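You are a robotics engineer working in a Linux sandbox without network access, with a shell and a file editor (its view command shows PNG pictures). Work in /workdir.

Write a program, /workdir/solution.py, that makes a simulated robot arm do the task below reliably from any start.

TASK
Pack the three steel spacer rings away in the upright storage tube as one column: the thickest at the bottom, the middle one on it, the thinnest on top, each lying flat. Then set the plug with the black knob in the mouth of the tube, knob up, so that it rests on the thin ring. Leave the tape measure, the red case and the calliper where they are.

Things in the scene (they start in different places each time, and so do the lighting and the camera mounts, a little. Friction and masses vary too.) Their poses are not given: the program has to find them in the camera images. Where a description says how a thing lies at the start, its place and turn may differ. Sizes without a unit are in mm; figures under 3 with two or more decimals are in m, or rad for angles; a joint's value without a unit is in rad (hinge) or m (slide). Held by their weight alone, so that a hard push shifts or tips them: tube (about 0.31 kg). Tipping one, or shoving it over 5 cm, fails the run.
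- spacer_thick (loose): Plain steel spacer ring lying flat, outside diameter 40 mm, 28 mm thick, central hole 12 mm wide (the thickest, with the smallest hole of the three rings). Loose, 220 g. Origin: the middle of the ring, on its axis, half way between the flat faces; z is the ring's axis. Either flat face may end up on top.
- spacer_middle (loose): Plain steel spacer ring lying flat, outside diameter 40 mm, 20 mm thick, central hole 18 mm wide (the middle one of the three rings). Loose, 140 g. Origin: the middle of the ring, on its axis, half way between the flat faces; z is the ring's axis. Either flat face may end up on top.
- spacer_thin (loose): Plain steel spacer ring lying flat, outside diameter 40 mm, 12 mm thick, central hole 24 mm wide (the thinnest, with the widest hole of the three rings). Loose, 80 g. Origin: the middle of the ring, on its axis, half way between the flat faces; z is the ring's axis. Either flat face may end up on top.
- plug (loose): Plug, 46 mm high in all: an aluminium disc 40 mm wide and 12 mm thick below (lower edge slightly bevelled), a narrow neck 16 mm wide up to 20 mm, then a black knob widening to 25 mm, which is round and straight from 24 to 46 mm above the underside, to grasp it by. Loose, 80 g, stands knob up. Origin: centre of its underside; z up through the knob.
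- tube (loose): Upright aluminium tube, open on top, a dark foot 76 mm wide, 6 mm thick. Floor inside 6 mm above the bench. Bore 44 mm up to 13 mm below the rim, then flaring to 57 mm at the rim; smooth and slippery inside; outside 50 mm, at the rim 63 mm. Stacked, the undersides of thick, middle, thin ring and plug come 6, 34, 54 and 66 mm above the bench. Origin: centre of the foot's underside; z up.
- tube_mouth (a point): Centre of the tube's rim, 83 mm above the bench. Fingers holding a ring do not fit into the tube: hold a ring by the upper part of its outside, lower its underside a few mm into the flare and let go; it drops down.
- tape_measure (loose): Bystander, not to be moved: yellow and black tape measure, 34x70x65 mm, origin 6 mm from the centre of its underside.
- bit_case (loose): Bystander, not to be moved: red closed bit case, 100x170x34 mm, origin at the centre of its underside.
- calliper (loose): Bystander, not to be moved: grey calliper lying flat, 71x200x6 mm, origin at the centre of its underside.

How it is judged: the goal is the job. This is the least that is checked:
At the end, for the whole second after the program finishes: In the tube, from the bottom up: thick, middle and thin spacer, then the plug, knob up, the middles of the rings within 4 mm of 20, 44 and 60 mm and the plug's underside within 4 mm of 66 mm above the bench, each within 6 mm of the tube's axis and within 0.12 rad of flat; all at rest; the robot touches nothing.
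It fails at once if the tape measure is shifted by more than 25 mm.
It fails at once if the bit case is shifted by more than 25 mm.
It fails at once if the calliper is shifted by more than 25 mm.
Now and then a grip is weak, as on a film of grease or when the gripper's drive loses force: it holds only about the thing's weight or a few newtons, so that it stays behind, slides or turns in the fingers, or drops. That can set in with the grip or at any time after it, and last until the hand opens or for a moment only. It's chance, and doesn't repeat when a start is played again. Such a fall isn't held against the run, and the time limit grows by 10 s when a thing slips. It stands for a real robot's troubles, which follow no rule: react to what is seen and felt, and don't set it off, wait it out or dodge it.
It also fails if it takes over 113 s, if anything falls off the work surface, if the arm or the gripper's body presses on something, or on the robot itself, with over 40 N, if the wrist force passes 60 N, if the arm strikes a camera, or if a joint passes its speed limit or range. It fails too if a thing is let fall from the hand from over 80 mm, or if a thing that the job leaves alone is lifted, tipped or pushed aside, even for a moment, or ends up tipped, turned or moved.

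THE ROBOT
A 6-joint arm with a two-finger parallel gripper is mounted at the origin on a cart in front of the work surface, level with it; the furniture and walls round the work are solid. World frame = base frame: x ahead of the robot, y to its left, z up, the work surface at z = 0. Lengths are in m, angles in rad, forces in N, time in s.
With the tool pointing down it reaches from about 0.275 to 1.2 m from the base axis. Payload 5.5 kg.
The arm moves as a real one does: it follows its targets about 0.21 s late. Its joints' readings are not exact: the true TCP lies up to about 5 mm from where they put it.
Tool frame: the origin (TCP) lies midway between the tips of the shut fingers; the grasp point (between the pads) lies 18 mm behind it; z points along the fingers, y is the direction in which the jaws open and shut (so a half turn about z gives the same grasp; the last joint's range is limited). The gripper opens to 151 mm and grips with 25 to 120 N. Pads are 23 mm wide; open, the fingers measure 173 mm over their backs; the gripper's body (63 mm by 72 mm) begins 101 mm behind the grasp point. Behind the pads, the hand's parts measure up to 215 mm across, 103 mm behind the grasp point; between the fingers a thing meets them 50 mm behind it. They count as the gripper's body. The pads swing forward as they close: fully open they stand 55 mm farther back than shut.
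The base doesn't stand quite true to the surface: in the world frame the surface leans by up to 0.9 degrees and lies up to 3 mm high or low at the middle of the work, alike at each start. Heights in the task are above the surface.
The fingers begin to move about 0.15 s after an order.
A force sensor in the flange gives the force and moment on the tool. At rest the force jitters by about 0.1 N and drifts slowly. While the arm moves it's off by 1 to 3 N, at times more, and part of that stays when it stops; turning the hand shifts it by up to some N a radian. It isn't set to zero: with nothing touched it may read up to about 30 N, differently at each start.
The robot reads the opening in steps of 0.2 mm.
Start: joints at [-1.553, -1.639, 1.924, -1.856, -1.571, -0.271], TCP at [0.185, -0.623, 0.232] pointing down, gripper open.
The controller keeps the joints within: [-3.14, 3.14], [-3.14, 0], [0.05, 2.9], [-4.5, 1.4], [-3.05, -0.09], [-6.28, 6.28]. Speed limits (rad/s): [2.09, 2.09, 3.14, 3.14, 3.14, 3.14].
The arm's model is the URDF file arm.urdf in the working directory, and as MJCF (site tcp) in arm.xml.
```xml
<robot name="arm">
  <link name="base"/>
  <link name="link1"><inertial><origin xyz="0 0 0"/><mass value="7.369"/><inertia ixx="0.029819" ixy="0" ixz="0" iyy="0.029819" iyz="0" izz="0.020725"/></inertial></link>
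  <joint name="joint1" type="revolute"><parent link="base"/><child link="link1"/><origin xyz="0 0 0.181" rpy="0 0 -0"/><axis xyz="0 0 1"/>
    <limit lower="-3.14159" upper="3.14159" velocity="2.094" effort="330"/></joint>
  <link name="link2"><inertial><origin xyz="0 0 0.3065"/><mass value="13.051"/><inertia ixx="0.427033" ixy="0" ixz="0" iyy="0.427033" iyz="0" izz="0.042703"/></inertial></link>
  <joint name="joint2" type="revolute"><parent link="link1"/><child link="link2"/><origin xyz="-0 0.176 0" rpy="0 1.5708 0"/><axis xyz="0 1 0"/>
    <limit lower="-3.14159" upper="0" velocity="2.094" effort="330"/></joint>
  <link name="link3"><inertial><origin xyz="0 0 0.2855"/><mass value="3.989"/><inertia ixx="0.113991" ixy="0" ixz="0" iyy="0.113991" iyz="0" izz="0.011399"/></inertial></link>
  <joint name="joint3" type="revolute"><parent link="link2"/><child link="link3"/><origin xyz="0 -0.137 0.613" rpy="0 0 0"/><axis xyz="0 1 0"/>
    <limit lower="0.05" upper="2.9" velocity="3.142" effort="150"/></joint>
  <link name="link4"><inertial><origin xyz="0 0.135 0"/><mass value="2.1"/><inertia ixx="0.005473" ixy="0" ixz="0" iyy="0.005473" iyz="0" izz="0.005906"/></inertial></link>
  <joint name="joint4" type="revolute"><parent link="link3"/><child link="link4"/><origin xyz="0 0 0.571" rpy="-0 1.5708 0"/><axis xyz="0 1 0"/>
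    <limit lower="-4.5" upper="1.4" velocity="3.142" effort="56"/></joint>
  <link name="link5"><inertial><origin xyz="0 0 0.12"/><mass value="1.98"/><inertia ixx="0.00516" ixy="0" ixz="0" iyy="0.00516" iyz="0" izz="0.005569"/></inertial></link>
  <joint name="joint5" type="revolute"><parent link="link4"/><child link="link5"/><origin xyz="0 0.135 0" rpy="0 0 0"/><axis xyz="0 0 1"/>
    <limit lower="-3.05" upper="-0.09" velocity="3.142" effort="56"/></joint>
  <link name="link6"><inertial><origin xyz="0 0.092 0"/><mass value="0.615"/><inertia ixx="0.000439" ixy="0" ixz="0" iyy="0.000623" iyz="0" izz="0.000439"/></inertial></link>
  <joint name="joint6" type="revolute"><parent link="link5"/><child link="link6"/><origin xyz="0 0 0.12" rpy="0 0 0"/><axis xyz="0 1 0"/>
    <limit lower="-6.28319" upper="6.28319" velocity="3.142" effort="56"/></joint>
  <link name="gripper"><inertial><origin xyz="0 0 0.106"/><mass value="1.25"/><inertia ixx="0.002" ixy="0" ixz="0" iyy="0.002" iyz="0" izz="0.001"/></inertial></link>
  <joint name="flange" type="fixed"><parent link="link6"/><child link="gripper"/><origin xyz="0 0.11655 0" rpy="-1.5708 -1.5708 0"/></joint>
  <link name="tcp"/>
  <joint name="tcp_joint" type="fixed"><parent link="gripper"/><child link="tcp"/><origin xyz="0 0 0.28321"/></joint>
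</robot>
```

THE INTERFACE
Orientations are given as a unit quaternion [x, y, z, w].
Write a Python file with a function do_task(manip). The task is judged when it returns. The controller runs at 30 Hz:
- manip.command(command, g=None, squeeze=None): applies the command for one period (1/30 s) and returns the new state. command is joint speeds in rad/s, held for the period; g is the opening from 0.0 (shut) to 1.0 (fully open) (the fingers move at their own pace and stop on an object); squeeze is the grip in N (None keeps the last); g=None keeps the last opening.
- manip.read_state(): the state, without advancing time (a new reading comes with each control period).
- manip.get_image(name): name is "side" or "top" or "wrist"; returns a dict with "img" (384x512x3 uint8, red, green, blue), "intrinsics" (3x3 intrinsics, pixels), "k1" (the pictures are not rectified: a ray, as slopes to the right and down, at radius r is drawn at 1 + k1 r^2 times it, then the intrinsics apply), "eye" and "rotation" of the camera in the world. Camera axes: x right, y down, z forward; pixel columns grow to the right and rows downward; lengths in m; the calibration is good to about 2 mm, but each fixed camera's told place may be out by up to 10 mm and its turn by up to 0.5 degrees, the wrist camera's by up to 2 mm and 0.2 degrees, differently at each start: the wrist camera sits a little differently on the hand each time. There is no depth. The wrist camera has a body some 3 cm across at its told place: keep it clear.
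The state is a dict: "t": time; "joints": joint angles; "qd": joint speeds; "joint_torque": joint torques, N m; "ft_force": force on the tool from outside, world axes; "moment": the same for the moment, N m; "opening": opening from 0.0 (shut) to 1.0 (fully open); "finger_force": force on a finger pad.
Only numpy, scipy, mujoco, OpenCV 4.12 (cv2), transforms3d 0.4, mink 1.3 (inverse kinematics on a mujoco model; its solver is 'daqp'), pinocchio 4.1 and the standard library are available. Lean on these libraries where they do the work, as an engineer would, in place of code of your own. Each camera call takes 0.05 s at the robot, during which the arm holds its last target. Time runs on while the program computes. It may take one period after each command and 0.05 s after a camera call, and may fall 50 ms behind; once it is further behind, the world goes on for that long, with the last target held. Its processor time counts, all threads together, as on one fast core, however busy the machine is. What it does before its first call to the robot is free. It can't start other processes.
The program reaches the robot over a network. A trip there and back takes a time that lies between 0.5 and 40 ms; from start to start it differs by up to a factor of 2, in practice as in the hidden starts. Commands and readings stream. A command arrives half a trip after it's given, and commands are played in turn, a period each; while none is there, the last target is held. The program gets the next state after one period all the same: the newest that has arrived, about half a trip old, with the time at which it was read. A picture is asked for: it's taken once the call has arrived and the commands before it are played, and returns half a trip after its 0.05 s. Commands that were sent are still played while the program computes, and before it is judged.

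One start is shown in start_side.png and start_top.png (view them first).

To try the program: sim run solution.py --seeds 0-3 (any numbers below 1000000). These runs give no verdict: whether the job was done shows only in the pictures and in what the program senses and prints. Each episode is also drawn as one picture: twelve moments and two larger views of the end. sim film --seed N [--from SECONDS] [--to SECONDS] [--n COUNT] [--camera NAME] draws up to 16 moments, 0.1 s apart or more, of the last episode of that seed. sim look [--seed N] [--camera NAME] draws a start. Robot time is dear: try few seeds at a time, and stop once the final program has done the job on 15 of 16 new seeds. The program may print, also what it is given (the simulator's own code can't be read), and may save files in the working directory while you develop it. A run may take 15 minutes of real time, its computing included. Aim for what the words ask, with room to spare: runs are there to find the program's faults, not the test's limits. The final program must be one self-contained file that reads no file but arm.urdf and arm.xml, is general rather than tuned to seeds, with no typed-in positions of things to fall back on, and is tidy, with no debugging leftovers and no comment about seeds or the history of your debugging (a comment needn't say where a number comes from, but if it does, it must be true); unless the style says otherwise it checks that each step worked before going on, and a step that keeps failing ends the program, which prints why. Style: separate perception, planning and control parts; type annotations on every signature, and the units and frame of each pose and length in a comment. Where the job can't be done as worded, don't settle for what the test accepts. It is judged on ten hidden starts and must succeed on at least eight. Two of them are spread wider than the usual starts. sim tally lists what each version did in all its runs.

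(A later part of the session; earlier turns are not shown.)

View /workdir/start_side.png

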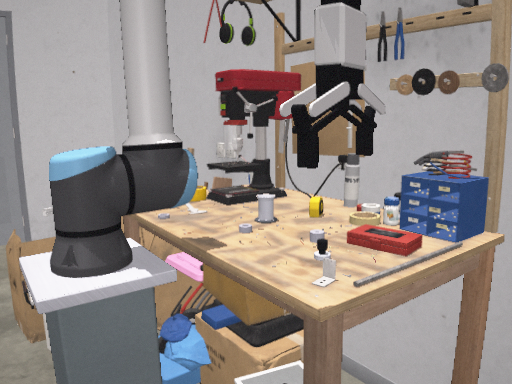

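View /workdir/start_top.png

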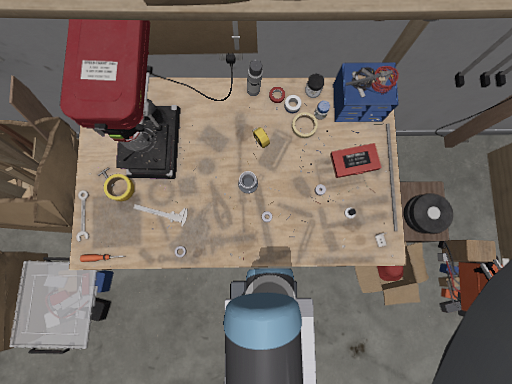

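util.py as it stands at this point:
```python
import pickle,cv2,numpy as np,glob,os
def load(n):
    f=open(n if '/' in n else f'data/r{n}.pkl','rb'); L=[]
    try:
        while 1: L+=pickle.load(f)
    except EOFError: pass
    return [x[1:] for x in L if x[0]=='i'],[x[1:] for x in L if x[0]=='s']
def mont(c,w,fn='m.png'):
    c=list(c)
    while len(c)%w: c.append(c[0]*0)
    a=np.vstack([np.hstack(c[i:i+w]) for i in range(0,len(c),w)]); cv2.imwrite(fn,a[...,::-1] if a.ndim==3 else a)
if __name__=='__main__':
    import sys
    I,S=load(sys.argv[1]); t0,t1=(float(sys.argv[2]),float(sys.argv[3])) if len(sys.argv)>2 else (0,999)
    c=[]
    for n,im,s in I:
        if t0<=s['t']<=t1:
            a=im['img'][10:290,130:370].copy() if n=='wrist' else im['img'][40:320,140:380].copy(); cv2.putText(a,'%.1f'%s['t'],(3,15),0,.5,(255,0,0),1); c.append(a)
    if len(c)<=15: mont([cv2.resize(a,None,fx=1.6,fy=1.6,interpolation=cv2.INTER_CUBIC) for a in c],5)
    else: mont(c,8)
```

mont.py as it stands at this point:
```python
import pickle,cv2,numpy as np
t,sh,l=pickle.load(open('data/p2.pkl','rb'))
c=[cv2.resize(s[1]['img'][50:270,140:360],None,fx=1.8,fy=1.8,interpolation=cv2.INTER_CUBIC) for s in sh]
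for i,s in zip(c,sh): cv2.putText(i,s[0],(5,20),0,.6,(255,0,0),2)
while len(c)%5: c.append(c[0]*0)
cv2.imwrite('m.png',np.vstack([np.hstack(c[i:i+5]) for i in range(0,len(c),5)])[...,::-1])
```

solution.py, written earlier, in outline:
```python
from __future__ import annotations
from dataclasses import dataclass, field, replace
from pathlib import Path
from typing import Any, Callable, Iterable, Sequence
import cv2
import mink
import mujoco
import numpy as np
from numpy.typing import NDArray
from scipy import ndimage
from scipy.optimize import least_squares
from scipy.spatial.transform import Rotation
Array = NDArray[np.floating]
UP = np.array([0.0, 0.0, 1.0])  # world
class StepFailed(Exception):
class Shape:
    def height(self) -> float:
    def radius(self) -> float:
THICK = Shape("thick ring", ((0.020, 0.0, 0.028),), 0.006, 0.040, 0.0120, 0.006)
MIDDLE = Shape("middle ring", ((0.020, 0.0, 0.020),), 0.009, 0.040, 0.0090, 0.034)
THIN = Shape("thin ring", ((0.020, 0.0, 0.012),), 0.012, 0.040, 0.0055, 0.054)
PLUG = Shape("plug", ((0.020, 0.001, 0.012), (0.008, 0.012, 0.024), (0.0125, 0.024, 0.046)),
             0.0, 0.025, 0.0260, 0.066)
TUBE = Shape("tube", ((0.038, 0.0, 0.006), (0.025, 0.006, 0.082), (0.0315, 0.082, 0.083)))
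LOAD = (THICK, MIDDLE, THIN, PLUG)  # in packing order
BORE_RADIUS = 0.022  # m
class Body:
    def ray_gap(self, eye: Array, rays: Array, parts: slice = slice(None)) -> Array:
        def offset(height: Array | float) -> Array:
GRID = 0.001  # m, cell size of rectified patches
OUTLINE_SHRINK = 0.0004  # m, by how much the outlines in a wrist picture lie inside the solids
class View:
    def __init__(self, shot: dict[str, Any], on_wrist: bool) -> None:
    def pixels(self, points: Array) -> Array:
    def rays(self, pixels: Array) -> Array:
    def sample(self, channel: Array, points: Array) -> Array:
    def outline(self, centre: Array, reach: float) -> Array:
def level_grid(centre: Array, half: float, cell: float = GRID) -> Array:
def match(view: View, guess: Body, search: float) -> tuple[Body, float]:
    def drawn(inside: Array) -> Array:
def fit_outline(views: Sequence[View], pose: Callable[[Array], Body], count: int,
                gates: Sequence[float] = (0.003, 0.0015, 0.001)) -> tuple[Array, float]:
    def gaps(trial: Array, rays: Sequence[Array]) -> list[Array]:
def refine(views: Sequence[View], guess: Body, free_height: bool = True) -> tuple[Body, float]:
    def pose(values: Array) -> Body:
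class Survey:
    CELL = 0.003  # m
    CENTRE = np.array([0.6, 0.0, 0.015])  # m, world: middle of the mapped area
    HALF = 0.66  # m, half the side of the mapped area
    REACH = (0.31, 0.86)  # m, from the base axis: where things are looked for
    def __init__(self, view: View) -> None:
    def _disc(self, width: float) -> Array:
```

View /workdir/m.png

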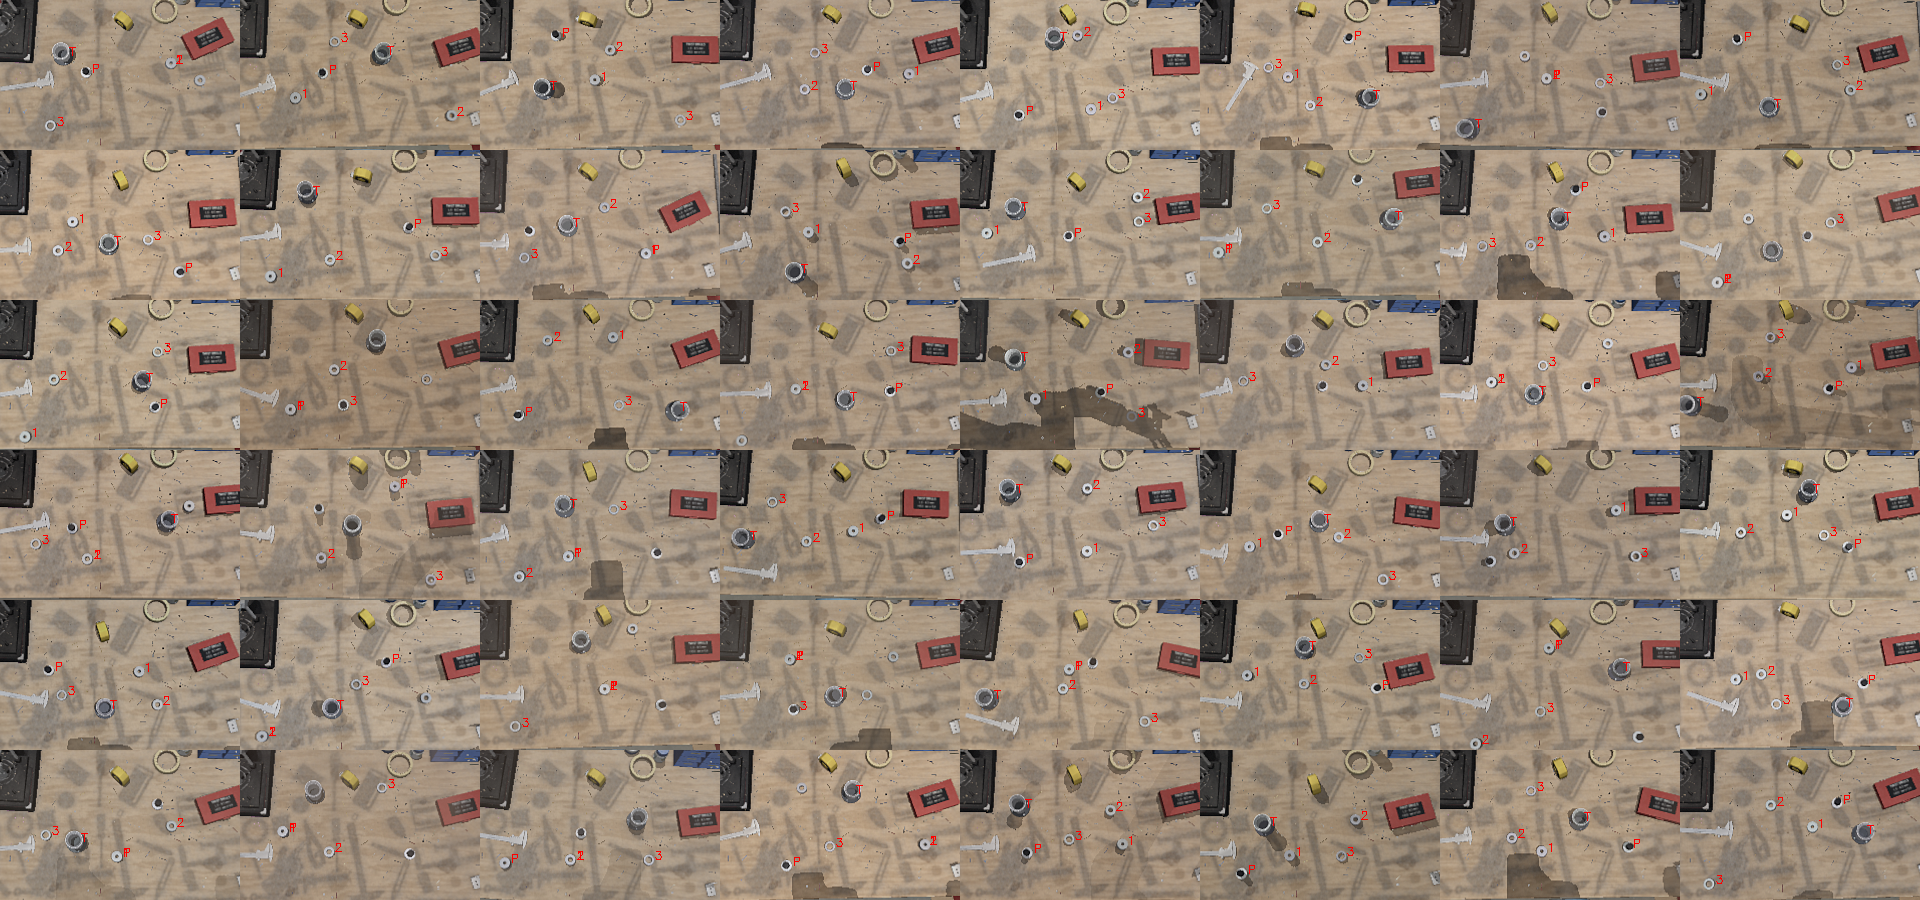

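```bash
cd /workdir; cat > t2.py <<'E'
import pickle,cv2,numpy as np,time
from solution import *
from util import mont
o=pickle.load(open('data/p1.pkl','rb'))['top']
C=[]
for s in (0,15,17,25,34,41,42):
    o['img']=cv2.imread(f'looks/top_{s}.png')[...,::-1].copy(); v=View(o,False)
    for a in (o['img'],np.dstack([v.metal*255]*3),np.dstack([v.dark*255]*3)): C.append(cv2.resize(a[135:235,170:350].astype('u1'),None,fx=3,fy=3,interpolation=0))
    if s==15: print(o['img'][194:204,216:228].max(2)); print(v.warmth[194:204,216:228].round(2))
mont(C,3)
E
python t2.py
```

View /workdir/m.png

```text
[[154  98 101 107 117 146 160 168 173 178 179 177]
 [175 150 143 144 150 159 159 162 168 175 182 180]
 [174 165 155 154 152 153 155 158 164 173 178 180]
 [174 162 152 155 156 152 151 153 157 168 175 176]
 [177 165 154 155 160 156 153 155 156 164 173 172]
 [182 174 159 158 161 160 159 160 160 161 168 173]
 [181 178 162 161 162 160 159 157 157 157 158 169]
 [177 169 157 154 158 153 152 152 155 154 154 160]
 [176 168 155 149 151 150 150 150 157 155 155 157]
 [177 172 156 153 153 151 154 153 156 157 158 155]]
[[0.15 0.08 0.04 0.07 0.13 0.14 0.13 0.13 0.13 0.13 0.13 0.14]
 [0.15 0.15 0.14 0.12 0.13 0.12 0.11 0.12 0.13 0.12 0.13 0.13]
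 [0.14 0.14 0.13 0.12 0.12 0.11 0.12 0.12 0.12 0.12 0.13 0.13]
 [0.12 0.13 0.12 0.12 0.1  0.1  0.12 0.11 0.12 0.13 0.13 0.14]
 [0.12 0.13 0.13 0.12 0.11 0.09 0.11 0.12 0.12 0.13 0.13 0.14]
 [0.12 0.12 0.12 0.13 0.12 0.12 0.13 0.12 0.12 0.12 0.12 0.14]
 [0.13 0.13 0.12 0.12 0.12 0.13 0.12 0.13 0.12 0.12 0.13 0.13]
 [0.14 0.13 0.13 0.11 0.11 0.12 0.13 0.14 0.14 0.12 0.13 0.13]
 [0.14 0.13 0.12 0.11 0.11 0.13 0.13 0.13 0.14 0.12 0.11 0.12]
 [0.14 0.14 0.12 0.11 0.11 0.13 0.13 0.13 0.13 0.12 0.11 0.12]]
```

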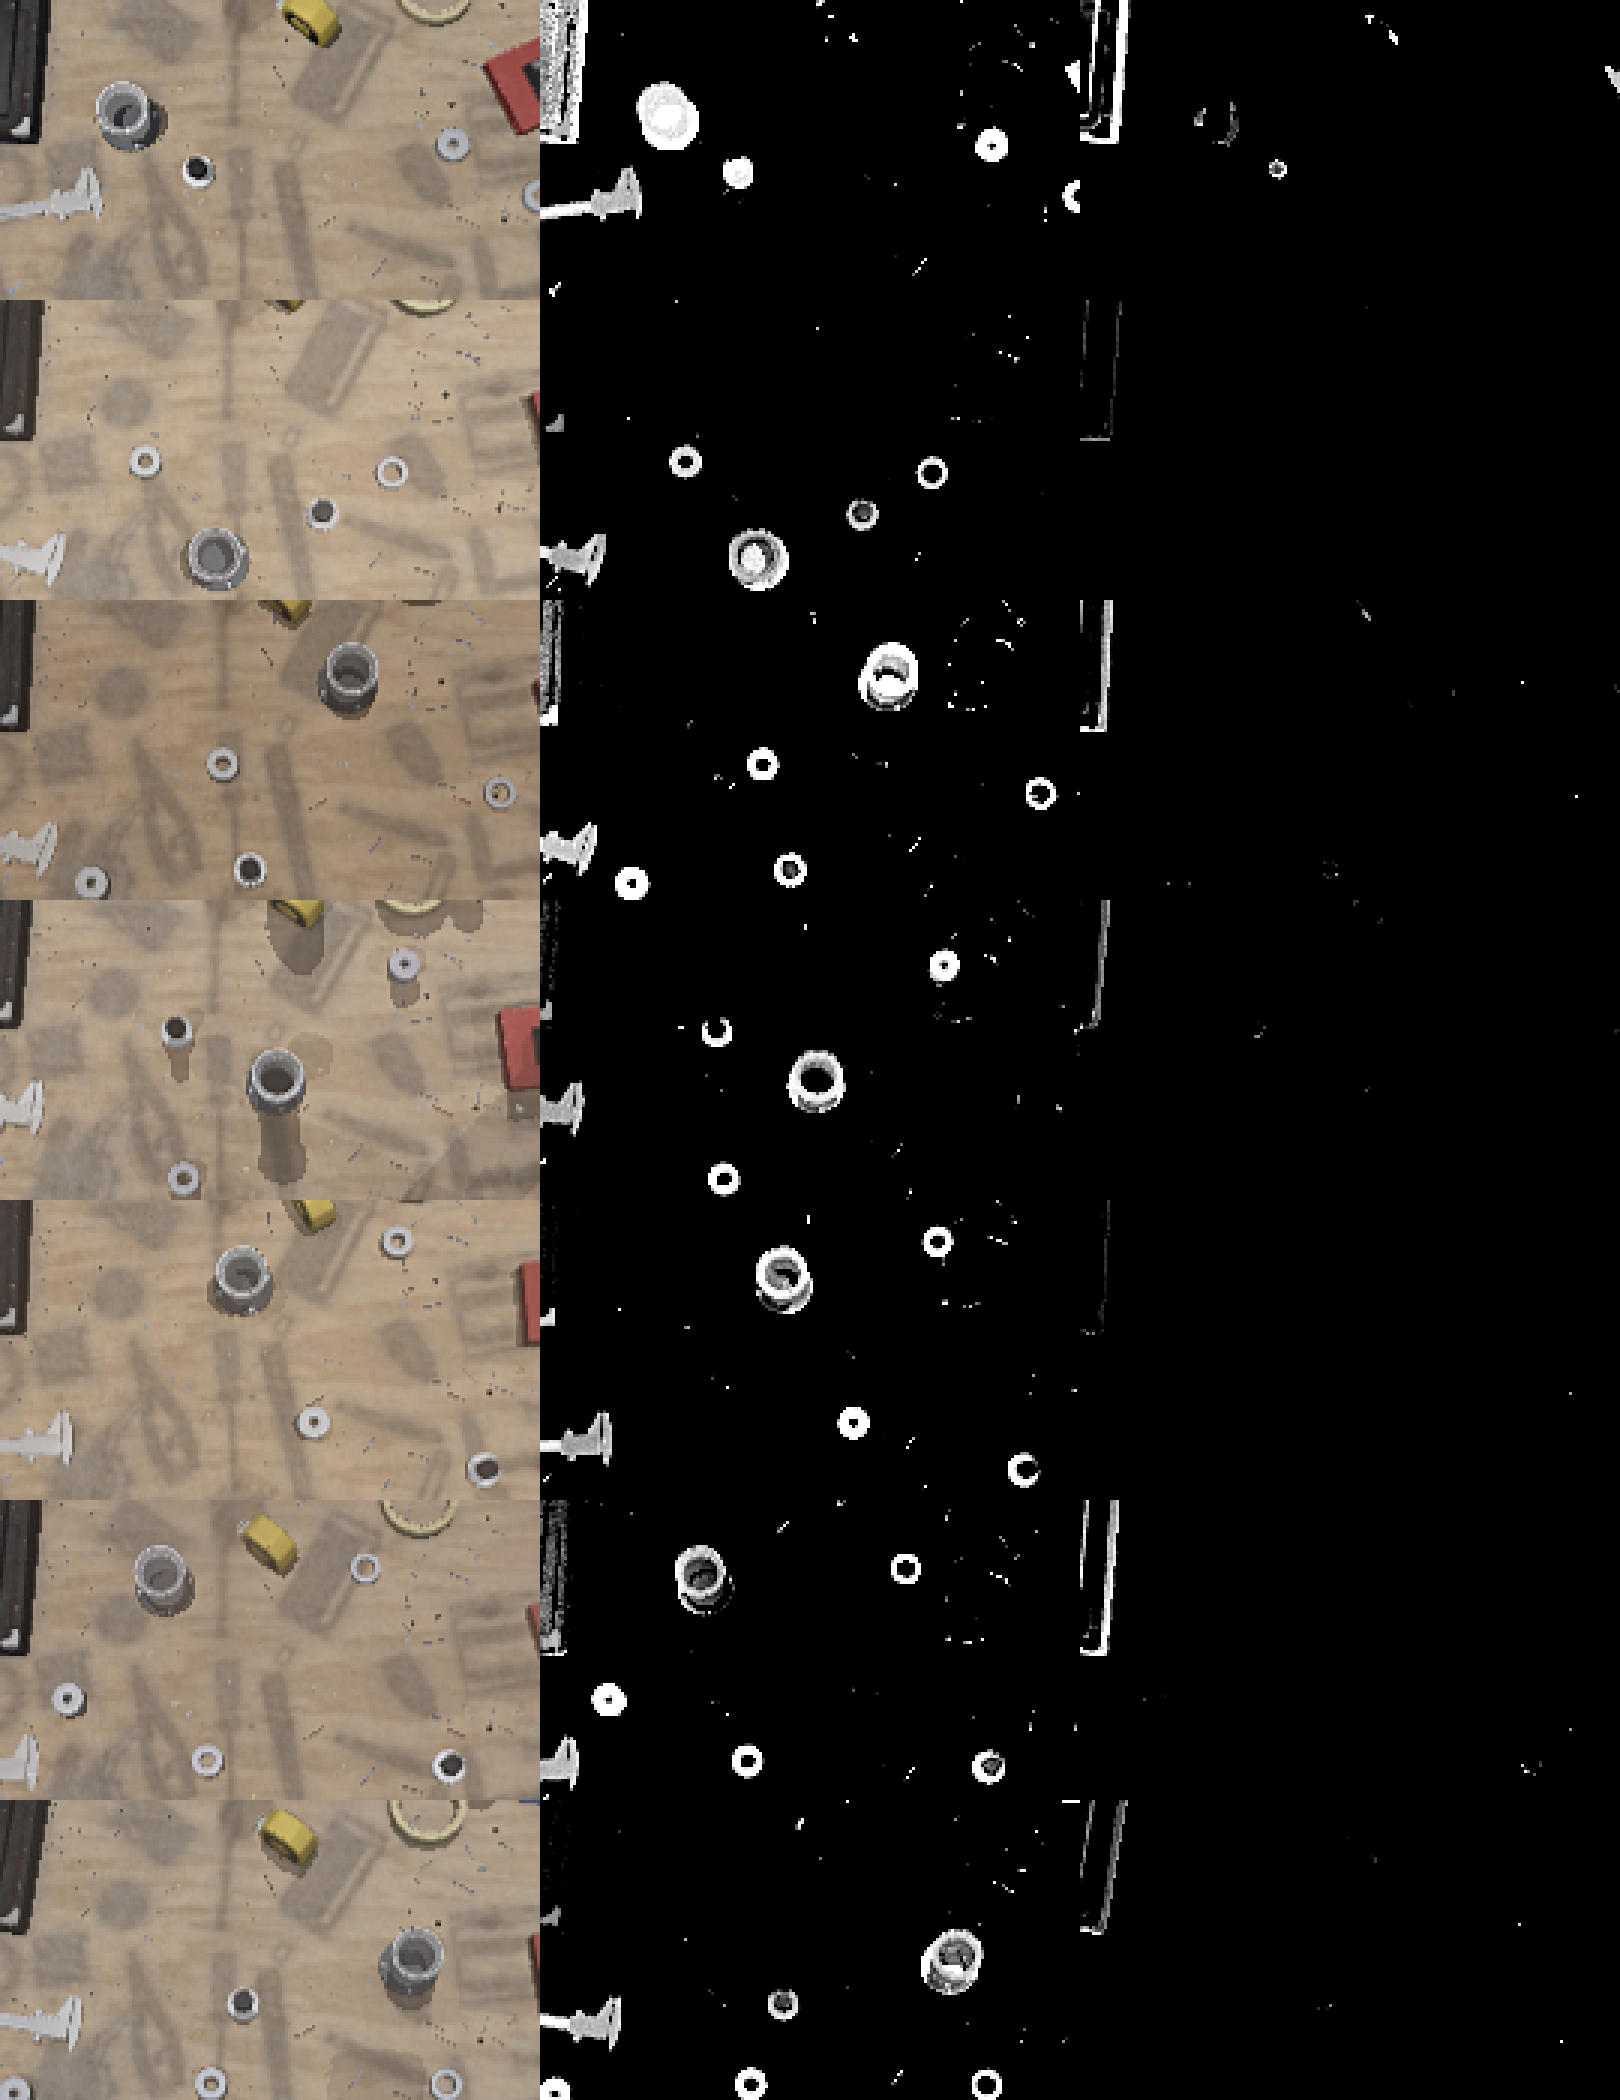

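```bash
cd /workdir; for s in 0 15 17 25 34 41 42 6 21 44 35 10; do f=$(sim look --seed $s --camera wrist | sed 's/picture: //'); mv $f looks/w_$s.png; done
python - <<'E'
import cv2,numpy as np
from util import mont
C=[]
for s in (0,15,17,25,34,41,42,6,21,44,35,10):
    out=[]
    for n in('top','w'):
        i=cv2.imread(f'looks/{n}_{s}.png')[...,::-1].astype('f4'); b=cv2.GaussianBlur(i,(0,0),1.5); l=b.sum(2)
        d=b[l<np.percentile(l,.5)].mean(0); out+= [d.round(0),i.mean((0,1)).round(0)]
        if n=='w': out+=[i[360:380,200:280].mean((0,1)).round(0),i[310:340,60:120].mean((0,1)).round(0)]
        if s in(0,15,25,34): C.append(np.clip(i*2.5,0,255).astype('u1'))
    print(s,*out)
mont(C,4)
E
```

View /workdir/m.png

```text
0 [33. 31. 31.] [125. 115. 106.] [10. 10. 11.] [96. 90. 84.] [11. 10. 12.] [76. 76. 78.]
15 [45. 36. 35.] [119. 109. 101.] [11. 11. 12.] [106.  98.  90.] [15. 14. 15.] [87. 84. 84.]
17 [41. 28. 27.] [111.  99.  90.] [9. 9. 9.] [112. 103.  91.] [11. 10. 12.] [98. 93. 90.]
25 [57. 38. 37.] [125. 114. 106.] [10.  9.  9.] [110. 102.  92.] [13. 12. 13.] [93. 91. 90.]
34 [45. 38. 35.] [122. 111. 101.] [8. 8. 9.] [112. 103.  94.] [11. 11. 12.] [87. 83. 82.]
41 [43. 36. 37.] [119. 109. 101.] [12. 11. 13.] [109. 102.  94.] [13. 13. 14.] [92. 90. 91.]
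42 [52. 36. 34.] [114. 105.  99.] [12. 11. 13.] [114. 106.  98.] [13. 13. 14.] [90. 88. 89.]
6 [36. 25. 26.] [106.  97.  91.] [6. 6. 6.] [98. 91. 83.] [8. 7. 8.] [77. 76. 77.]
21 [35. 32. 33.] [116. 106.  99.] [8. 8. 8.] [117. 108. 100.] [12. 11. 13.] [108. 104. 105.]
44 [28. 25. 25.] [118. 107.  98.] [10.  9. 10.] [111. 101.  92.] [13. 12. 15.] [104. 100. 100.]
35 [40. 34. 32.] [120. 110. 101.] [6. 6. 6.] [99. 90. 82.] [7. 7. 8.] [70. 67. 66.]
10 [42. 40. 42.] [131. 120. 111.] [10.  9. 10.] [103.  95.  85.] [12. 10. 12.] [91. 88. 86.]
```

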